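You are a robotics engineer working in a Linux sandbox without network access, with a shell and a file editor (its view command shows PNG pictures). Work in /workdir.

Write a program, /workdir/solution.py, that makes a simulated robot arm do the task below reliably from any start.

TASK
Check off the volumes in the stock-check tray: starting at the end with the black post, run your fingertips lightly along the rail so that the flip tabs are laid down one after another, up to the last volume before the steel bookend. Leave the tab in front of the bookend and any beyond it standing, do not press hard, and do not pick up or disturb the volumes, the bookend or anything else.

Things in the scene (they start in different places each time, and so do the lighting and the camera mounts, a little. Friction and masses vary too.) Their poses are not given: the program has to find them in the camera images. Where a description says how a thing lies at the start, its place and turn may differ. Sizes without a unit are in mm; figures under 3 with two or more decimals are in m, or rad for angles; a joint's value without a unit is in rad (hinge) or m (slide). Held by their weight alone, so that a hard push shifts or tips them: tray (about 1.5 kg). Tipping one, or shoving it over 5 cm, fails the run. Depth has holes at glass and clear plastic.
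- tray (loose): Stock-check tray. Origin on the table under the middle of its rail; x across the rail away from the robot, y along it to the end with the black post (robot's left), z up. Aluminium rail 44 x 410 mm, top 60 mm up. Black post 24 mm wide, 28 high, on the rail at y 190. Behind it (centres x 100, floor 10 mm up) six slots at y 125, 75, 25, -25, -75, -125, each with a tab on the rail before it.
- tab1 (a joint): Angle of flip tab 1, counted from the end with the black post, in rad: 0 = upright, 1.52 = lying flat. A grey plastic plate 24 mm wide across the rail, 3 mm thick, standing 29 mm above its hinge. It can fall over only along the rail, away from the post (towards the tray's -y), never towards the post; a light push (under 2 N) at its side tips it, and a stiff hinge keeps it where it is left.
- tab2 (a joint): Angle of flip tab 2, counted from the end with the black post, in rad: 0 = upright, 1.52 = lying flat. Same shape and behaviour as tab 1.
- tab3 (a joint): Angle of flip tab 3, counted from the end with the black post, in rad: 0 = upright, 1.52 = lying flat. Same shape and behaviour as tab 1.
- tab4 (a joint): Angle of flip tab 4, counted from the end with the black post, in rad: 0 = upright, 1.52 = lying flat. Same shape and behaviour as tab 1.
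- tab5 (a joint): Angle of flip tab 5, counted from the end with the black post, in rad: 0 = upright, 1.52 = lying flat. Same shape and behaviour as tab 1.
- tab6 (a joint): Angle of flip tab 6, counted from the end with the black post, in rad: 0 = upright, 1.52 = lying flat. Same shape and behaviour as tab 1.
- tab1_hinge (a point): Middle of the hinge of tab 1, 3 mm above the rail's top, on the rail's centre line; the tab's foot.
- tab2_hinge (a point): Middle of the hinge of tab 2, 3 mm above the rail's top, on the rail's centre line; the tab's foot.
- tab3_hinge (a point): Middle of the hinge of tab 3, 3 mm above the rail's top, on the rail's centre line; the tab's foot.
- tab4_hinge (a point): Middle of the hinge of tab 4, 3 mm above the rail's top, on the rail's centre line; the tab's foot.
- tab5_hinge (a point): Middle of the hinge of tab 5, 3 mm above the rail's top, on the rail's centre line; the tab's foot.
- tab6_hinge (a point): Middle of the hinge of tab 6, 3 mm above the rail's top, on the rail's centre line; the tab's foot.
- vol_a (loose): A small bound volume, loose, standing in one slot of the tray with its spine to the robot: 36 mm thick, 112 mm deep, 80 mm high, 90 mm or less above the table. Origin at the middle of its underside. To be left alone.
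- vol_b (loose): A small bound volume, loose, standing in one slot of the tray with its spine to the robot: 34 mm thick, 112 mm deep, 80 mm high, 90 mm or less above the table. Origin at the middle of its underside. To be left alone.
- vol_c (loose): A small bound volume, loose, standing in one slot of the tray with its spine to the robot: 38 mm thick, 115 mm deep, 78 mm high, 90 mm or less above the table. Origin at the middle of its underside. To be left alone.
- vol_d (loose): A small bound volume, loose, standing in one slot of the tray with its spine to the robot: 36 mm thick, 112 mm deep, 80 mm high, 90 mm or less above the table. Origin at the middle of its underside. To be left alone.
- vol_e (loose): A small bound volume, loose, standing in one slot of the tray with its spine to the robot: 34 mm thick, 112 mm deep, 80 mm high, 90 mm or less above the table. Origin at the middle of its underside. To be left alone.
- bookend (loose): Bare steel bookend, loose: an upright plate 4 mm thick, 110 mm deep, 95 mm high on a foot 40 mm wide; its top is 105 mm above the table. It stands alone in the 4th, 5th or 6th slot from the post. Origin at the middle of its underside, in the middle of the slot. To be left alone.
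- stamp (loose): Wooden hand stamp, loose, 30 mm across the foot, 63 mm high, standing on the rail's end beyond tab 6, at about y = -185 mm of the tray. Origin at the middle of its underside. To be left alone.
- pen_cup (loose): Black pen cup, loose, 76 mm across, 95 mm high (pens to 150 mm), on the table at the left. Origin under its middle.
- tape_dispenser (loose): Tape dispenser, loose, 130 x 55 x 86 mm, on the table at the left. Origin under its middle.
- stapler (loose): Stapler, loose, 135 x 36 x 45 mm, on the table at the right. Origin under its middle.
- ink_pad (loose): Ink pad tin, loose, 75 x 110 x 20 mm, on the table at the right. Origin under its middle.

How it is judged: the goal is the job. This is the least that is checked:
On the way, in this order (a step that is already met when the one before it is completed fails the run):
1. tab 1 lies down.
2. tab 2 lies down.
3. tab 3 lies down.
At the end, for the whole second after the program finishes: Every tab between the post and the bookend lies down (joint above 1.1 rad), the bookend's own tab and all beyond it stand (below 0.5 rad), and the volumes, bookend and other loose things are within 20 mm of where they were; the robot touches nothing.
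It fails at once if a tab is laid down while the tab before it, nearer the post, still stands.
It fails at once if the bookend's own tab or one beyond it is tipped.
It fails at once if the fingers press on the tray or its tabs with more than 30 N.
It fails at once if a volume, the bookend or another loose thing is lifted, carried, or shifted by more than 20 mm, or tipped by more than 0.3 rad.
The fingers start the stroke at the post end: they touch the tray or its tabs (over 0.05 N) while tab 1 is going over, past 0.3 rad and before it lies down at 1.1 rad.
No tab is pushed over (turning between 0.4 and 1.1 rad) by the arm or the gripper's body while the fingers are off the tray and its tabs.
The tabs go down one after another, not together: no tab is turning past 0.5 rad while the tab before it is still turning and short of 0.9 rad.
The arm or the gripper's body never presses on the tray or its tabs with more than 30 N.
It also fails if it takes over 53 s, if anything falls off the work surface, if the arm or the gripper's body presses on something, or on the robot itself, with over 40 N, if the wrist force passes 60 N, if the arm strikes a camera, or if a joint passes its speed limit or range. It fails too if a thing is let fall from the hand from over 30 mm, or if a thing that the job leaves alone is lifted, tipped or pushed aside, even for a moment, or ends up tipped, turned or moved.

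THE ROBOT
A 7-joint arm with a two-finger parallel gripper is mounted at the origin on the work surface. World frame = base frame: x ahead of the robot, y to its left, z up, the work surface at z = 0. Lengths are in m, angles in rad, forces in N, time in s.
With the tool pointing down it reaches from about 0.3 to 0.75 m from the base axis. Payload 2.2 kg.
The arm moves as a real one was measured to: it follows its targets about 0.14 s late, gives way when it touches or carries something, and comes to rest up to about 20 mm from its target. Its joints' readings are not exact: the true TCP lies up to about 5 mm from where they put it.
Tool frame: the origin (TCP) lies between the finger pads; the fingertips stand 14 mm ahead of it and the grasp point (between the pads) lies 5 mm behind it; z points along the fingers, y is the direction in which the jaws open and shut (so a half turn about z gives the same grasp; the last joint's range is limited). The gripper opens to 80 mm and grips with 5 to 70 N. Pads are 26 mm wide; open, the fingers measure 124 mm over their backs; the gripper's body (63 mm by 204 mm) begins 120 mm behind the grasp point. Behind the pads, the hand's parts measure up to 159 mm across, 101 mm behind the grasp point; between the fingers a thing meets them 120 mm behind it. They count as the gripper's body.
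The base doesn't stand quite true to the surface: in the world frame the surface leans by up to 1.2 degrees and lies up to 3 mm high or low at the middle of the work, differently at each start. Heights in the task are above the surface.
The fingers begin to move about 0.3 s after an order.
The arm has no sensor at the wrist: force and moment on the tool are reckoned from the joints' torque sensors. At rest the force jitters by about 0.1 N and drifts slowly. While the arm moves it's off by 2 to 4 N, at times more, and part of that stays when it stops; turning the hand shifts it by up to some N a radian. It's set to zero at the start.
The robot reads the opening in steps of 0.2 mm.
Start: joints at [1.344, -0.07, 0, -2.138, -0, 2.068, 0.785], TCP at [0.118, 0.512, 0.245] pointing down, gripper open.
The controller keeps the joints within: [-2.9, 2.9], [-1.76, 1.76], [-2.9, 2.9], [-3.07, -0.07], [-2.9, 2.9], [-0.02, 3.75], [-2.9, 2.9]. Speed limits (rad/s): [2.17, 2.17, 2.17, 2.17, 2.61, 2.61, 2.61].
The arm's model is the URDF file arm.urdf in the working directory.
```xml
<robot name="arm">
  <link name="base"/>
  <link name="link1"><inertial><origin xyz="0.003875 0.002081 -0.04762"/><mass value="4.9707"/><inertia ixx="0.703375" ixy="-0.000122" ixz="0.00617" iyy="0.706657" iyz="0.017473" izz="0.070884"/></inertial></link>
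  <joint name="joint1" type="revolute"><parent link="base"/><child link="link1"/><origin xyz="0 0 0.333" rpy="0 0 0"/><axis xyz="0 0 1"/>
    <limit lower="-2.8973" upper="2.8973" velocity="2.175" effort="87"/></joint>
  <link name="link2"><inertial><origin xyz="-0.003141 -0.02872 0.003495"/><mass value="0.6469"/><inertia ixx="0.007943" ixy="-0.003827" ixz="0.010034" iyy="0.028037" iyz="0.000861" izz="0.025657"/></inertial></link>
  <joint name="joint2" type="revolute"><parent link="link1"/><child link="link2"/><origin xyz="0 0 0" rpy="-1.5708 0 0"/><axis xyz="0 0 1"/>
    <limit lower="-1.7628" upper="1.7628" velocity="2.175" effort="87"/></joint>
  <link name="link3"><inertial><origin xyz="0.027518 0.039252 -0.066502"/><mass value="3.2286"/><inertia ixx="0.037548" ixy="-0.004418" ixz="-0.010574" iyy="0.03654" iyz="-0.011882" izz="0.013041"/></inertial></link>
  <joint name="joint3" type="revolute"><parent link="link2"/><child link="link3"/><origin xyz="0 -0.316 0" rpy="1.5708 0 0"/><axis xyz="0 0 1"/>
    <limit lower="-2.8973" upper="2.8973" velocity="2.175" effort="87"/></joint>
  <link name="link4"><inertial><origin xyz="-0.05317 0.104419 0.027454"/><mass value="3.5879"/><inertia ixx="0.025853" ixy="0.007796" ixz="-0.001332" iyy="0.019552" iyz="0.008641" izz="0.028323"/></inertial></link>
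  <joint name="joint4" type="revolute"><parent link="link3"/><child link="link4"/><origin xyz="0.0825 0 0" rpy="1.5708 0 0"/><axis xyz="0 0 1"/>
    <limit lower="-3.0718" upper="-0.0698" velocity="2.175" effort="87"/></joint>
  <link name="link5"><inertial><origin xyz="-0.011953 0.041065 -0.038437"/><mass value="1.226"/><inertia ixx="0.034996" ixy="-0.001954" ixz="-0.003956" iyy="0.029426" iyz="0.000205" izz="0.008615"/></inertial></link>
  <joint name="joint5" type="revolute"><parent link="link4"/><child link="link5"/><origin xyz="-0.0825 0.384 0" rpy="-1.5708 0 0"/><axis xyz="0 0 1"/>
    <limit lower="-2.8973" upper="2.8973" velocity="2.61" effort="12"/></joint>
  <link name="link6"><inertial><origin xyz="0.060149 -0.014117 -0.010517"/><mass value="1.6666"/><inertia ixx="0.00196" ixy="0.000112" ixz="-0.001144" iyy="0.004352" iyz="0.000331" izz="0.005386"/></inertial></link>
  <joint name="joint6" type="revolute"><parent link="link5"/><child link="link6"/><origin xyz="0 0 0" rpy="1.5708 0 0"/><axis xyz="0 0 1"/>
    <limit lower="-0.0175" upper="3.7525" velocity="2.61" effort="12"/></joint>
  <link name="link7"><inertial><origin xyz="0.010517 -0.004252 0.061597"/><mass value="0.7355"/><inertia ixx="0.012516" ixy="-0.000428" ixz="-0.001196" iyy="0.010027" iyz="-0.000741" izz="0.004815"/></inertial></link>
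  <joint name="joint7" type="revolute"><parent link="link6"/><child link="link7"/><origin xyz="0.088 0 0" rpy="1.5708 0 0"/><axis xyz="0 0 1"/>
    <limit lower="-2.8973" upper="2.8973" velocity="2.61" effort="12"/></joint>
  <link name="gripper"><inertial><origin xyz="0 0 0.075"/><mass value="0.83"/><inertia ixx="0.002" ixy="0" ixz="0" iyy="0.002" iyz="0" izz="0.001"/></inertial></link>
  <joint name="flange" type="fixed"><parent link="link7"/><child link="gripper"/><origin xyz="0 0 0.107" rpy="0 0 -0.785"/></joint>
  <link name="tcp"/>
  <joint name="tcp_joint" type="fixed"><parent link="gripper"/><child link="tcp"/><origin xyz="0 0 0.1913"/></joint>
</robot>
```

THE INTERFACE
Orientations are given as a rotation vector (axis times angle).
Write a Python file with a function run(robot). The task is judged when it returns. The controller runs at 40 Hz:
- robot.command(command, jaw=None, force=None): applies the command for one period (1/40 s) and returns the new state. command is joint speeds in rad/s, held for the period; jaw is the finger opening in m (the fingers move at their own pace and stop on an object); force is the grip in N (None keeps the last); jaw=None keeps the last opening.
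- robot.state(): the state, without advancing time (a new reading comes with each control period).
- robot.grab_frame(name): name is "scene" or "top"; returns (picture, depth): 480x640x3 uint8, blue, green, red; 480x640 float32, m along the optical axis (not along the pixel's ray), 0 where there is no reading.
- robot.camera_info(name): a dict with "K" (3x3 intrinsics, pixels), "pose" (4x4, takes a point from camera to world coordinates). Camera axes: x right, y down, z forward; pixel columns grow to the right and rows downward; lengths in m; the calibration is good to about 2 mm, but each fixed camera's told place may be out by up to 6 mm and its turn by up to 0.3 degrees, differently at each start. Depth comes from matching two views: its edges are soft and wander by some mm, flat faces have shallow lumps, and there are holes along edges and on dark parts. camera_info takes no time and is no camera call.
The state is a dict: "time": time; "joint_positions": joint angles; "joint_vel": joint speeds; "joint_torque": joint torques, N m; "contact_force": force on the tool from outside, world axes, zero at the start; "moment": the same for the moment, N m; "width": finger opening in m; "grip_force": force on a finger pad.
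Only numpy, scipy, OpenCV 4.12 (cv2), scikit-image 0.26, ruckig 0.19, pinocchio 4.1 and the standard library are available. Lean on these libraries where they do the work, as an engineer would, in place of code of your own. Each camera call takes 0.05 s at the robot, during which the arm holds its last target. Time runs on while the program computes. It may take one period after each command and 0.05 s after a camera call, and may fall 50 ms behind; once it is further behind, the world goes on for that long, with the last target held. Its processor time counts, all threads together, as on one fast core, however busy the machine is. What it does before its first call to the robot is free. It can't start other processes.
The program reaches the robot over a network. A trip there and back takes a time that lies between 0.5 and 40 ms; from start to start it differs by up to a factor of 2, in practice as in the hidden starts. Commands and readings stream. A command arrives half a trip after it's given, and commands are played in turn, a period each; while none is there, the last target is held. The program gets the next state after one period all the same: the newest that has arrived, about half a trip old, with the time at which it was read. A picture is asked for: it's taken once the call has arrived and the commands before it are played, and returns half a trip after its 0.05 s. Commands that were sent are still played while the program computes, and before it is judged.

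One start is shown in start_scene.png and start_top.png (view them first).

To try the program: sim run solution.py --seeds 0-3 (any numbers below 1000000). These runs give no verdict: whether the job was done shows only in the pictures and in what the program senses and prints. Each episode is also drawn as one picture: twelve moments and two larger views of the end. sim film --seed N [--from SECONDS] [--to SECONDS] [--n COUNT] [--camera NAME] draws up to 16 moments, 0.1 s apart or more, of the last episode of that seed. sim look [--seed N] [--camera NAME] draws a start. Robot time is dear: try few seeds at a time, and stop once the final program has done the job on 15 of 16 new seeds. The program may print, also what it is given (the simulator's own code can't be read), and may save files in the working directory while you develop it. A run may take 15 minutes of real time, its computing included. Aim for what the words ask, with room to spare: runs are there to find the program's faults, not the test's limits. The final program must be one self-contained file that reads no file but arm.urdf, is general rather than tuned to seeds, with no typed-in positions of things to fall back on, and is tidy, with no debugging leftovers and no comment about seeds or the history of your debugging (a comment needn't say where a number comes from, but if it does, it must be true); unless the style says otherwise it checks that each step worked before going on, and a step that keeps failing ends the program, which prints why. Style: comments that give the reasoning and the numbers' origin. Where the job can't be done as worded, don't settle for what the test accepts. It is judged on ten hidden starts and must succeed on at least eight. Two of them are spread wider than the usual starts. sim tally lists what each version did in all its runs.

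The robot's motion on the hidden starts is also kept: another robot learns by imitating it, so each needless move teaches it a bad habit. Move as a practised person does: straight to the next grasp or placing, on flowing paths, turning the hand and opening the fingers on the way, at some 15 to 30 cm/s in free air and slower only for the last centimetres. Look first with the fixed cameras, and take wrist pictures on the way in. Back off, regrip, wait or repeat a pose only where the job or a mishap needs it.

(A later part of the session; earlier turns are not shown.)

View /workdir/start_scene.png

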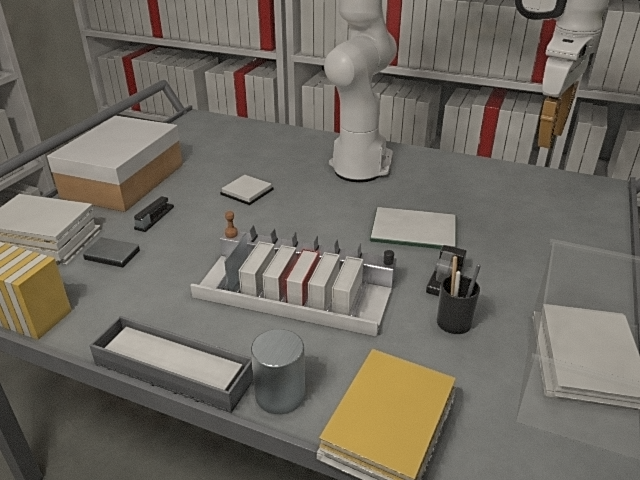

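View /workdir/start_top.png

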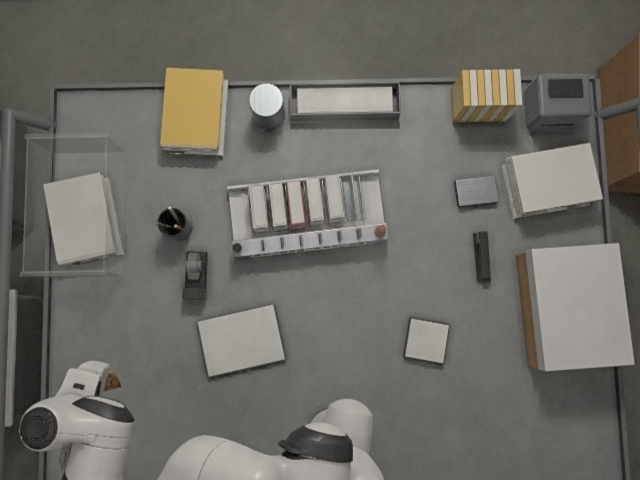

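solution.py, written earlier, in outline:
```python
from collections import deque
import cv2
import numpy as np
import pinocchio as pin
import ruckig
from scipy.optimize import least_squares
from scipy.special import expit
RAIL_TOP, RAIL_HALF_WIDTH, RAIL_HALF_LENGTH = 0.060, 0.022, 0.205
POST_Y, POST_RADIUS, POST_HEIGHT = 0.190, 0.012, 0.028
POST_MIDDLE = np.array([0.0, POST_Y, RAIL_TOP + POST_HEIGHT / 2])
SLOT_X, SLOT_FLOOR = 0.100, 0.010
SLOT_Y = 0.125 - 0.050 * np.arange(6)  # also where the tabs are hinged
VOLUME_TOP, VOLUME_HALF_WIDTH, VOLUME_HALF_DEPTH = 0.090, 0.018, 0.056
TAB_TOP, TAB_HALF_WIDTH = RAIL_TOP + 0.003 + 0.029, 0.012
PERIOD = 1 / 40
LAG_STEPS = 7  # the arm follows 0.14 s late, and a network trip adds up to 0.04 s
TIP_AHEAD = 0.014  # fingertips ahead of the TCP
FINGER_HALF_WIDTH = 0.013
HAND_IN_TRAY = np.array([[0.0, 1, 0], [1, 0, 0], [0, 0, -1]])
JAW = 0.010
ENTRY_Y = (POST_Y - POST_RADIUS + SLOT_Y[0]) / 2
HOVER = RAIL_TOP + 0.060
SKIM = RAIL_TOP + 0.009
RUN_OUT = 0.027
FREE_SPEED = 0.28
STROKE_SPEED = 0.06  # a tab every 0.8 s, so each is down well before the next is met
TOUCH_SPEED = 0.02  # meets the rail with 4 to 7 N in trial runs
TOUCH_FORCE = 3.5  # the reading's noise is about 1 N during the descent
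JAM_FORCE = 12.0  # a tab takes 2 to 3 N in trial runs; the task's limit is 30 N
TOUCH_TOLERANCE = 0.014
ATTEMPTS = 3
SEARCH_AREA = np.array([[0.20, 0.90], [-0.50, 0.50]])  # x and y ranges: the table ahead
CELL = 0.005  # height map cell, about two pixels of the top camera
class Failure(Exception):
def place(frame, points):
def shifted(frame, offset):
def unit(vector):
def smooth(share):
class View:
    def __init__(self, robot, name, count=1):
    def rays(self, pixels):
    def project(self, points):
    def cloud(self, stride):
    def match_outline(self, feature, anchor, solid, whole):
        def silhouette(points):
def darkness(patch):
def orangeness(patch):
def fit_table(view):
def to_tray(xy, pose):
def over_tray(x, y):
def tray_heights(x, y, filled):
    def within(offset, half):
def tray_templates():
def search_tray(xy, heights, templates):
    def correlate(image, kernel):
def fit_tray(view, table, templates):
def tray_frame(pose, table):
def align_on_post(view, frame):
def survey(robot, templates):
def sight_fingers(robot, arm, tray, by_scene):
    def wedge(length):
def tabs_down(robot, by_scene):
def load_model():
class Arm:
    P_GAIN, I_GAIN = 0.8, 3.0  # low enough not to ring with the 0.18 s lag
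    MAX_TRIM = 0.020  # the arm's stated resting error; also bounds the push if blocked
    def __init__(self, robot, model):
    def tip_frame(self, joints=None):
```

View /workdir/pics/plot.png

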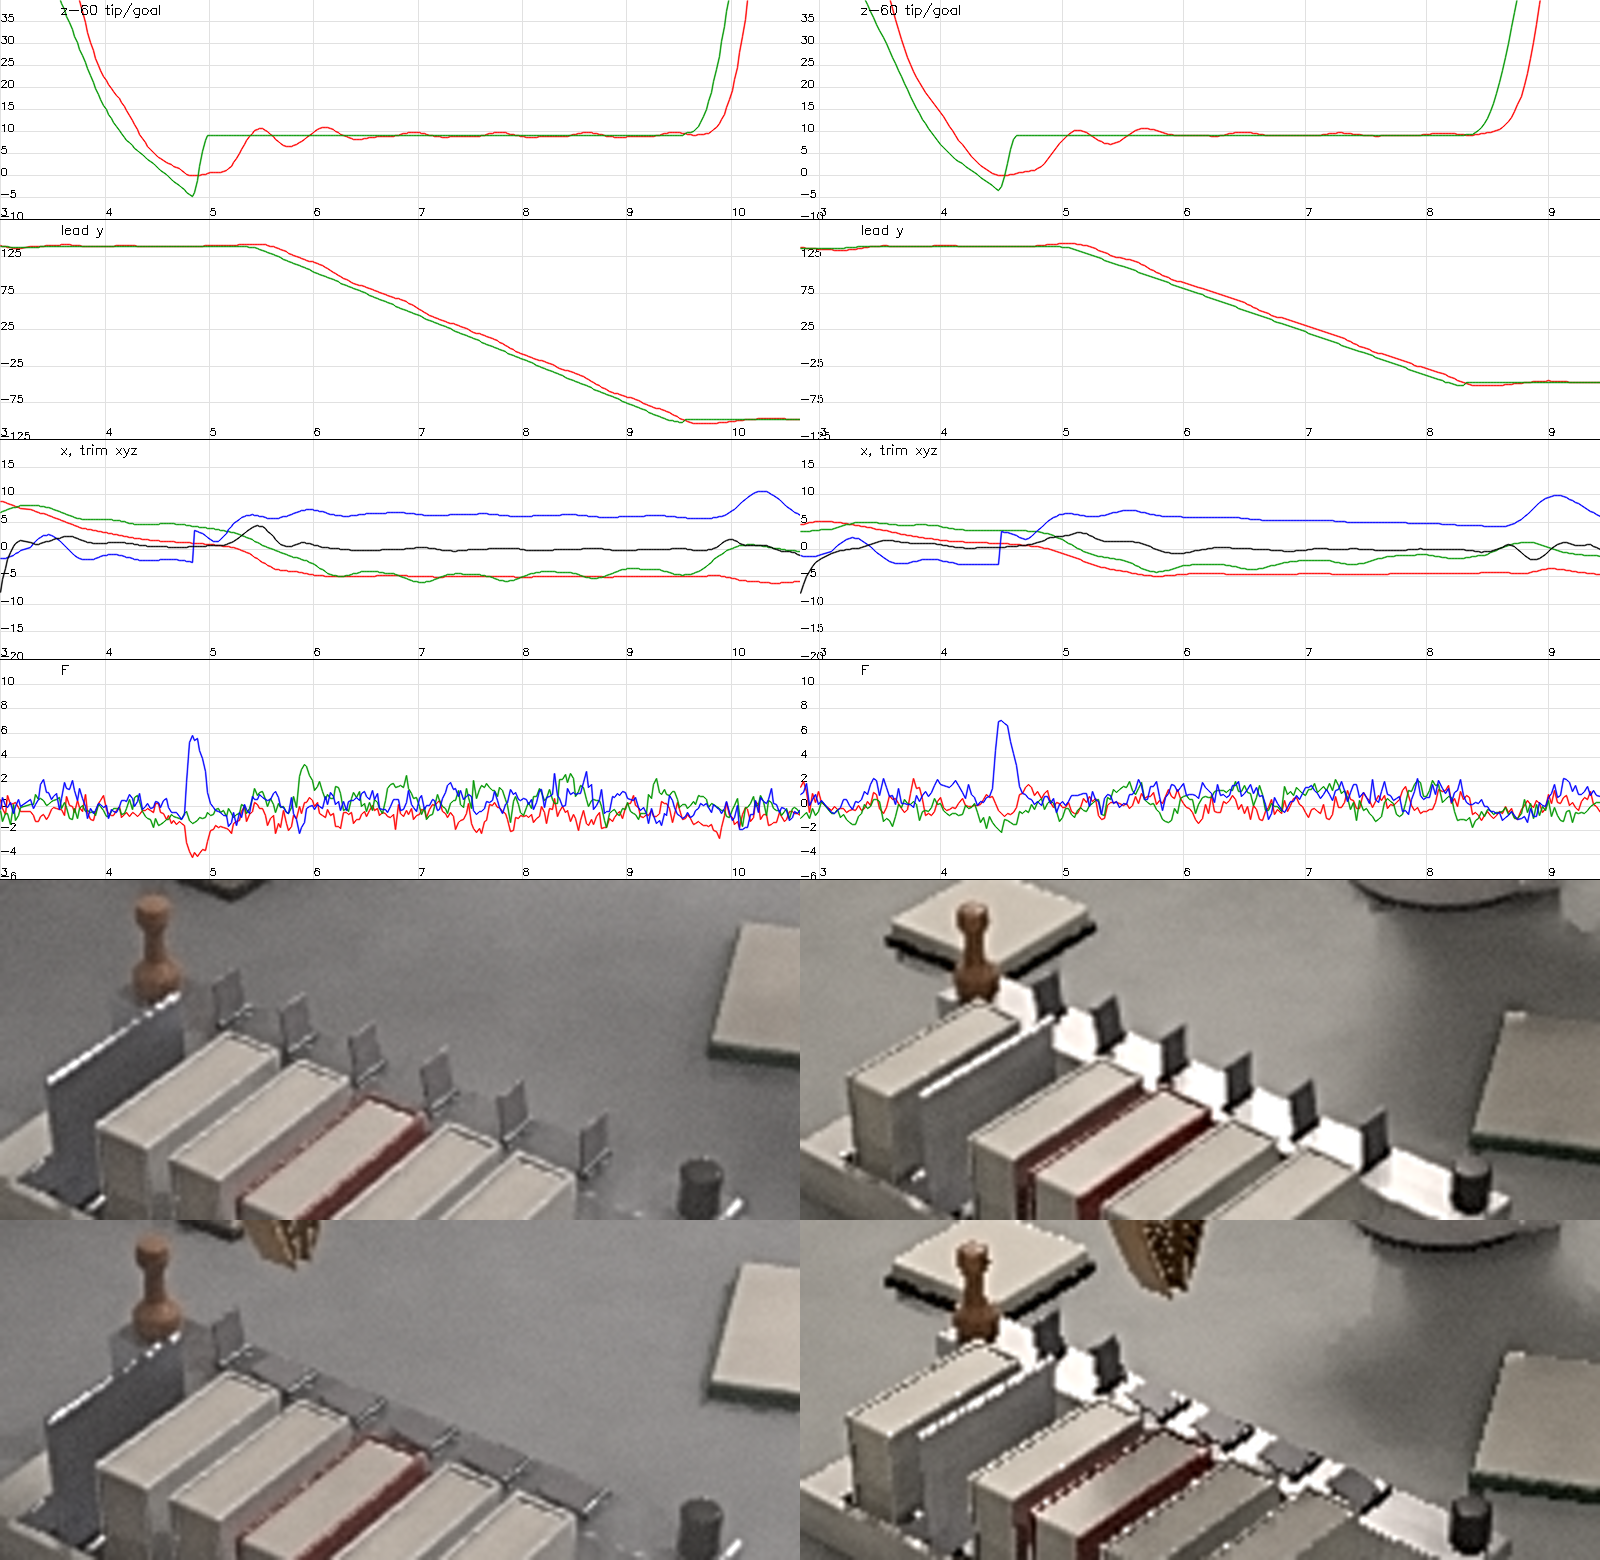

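```bash
cd /workdir; cat > chk3.py <<'E'
import pickle,glob,sys
from solution import *
np.set_printoptions(precision=2,suppress=True,linewidth=200)
class R:
    def __init__(s,p): s.p=list(p)
    def camera_info(s,n): return s.p[0][3]
    def grab_frame(s,n): return s.p.pop(0)[2]
Ls=[pickle.load(open(f,'rb')) for f in sorted(glob.glob('logs/1*.pkl'))]
for x1,z0,z1,far in ((0,0,.006,.08),(-.004,0,.004,.08),(-.004,0,.004,.10),(-.006,-.002,.002,.1),(-.006,0,.003,.11),(-.006,0,.003,.12),(-.004,-.002,.004,.12),(-.006,-.002,.002,.13)):
  dn,up=[],[]
  for L in Ls:
    sc=[p for p in L['pics'] if p[0]=='scene']; T=L['by_scene']
    spots = place(T, [[[x, y, z] for x in np.linspace(-TAB_HALF_WIDTH, x1, 5) for z in TAB_TOP - np.linspace(z0, z1, 4)] for y in SLOT_Y])
    def sco(ps):
        c=[]
        for p in ps:
            view=View(R([p]),'scene'); u, v = np.moveaxis(np.round(view.project(spots)).astype(int), -1, 0)
            c.append(view.depth[v, u] > (spots - view.eye) @ view.pose[:3, 2] + far)
        return np.mean(c,axis=(0,2))
    a=sco(sc[3:]); b=L['bookend']; dn+=list(a[:b]); up+=list(a[b:])+list(sco(sc[:2]))
  print((x1,z0,z1,far),np.sort(dn)[:5],np.sort(up)[-5:])
ims=[]
for L in Ls[-4:]:
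    sc=[p for p in L['pics'] if p[0]=='scene']; T=L['by_scene']; row=[]
    v=View(R(sc[3:]),'scene',3); oo=v.project(place(T,[0,0,.08])).astype(int)-[100,45]
    d=sc[3][2][1][oo[1]:oo[1]+85,oo[0]:oo[0]+200]; h=cv2.applyColorMap(np.clip((d-np.median(d)+.25)/.5*255,0,255).astype(np.uint8),cv2.COLORMAP_TURBO); h[d==0]=0
    for h in (v.picture[oo[1]:oo[1]+85,oo[0]:oo[0]+200].astype(np.uint8),h):
        h=cv2.resize(h,None,fx=4,fy=4,interpolation=cv2.INTER_CUBIC)
        for q in v.project(place(T,[[x,y,TAB_TOP] for y in SLOT_Y for x in(-.012,.012)])): cv2.circle(h,tuple(((q-oo+.5)*4).astype(int)),2,(255,0,255),-1)
        row.append(h)
    ims.append(np.hstack(row))
cv2.imwrite('pics/f.png',np.vstack(ims))
E
python3 chk3.py
```

View /workdir/pics/f.png

```text
(0, 0, 0.006, 0.08) [0.6  0.68 0.7  0.88 0.9 ] [0.45 0.47 0.5  0.5  0.55]
(-0.004, 0, 0.004, 0.08) [0.8  0.85 0.87 0.97 0.97] [0.6  0.65 0.72 0.75 0.78]
(-0.004, 0, 0.004, 0.1) [0.8  0.85 0.87 0.97 0.97] [0.57 0.65 0.7  0.72 0.78]
(-0.006, -0.002, 0.002, 0.1) [0.97 0.98 1.   1.   1.  ] [0.8  0.82 0.95 0.97 1.  ]
(-0.006, 0, 0.003, 0.11) [0.92 0.97 0.97 0.98 1.  ] [0.65 0.82 0.85 0.88 1.  ]
(-0.006, 0, 0.003, 0.12) [0.92 0.97 0.97 0.98 1.  ] [0.65 0.7  0.82 0.88 1.  ]
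(-0.004, -0.002, 0.004, 0.12) [0.87 0.88 0.88 0.95 0.97] [0.55 0.57 0.62 0.7  0.8 ]
(-0.006, -0.002, 0.002, 0.13) [0.97 0.98 1.   1.   1.  ] [0.75 0.75 0.95 0.95 0.95]
```

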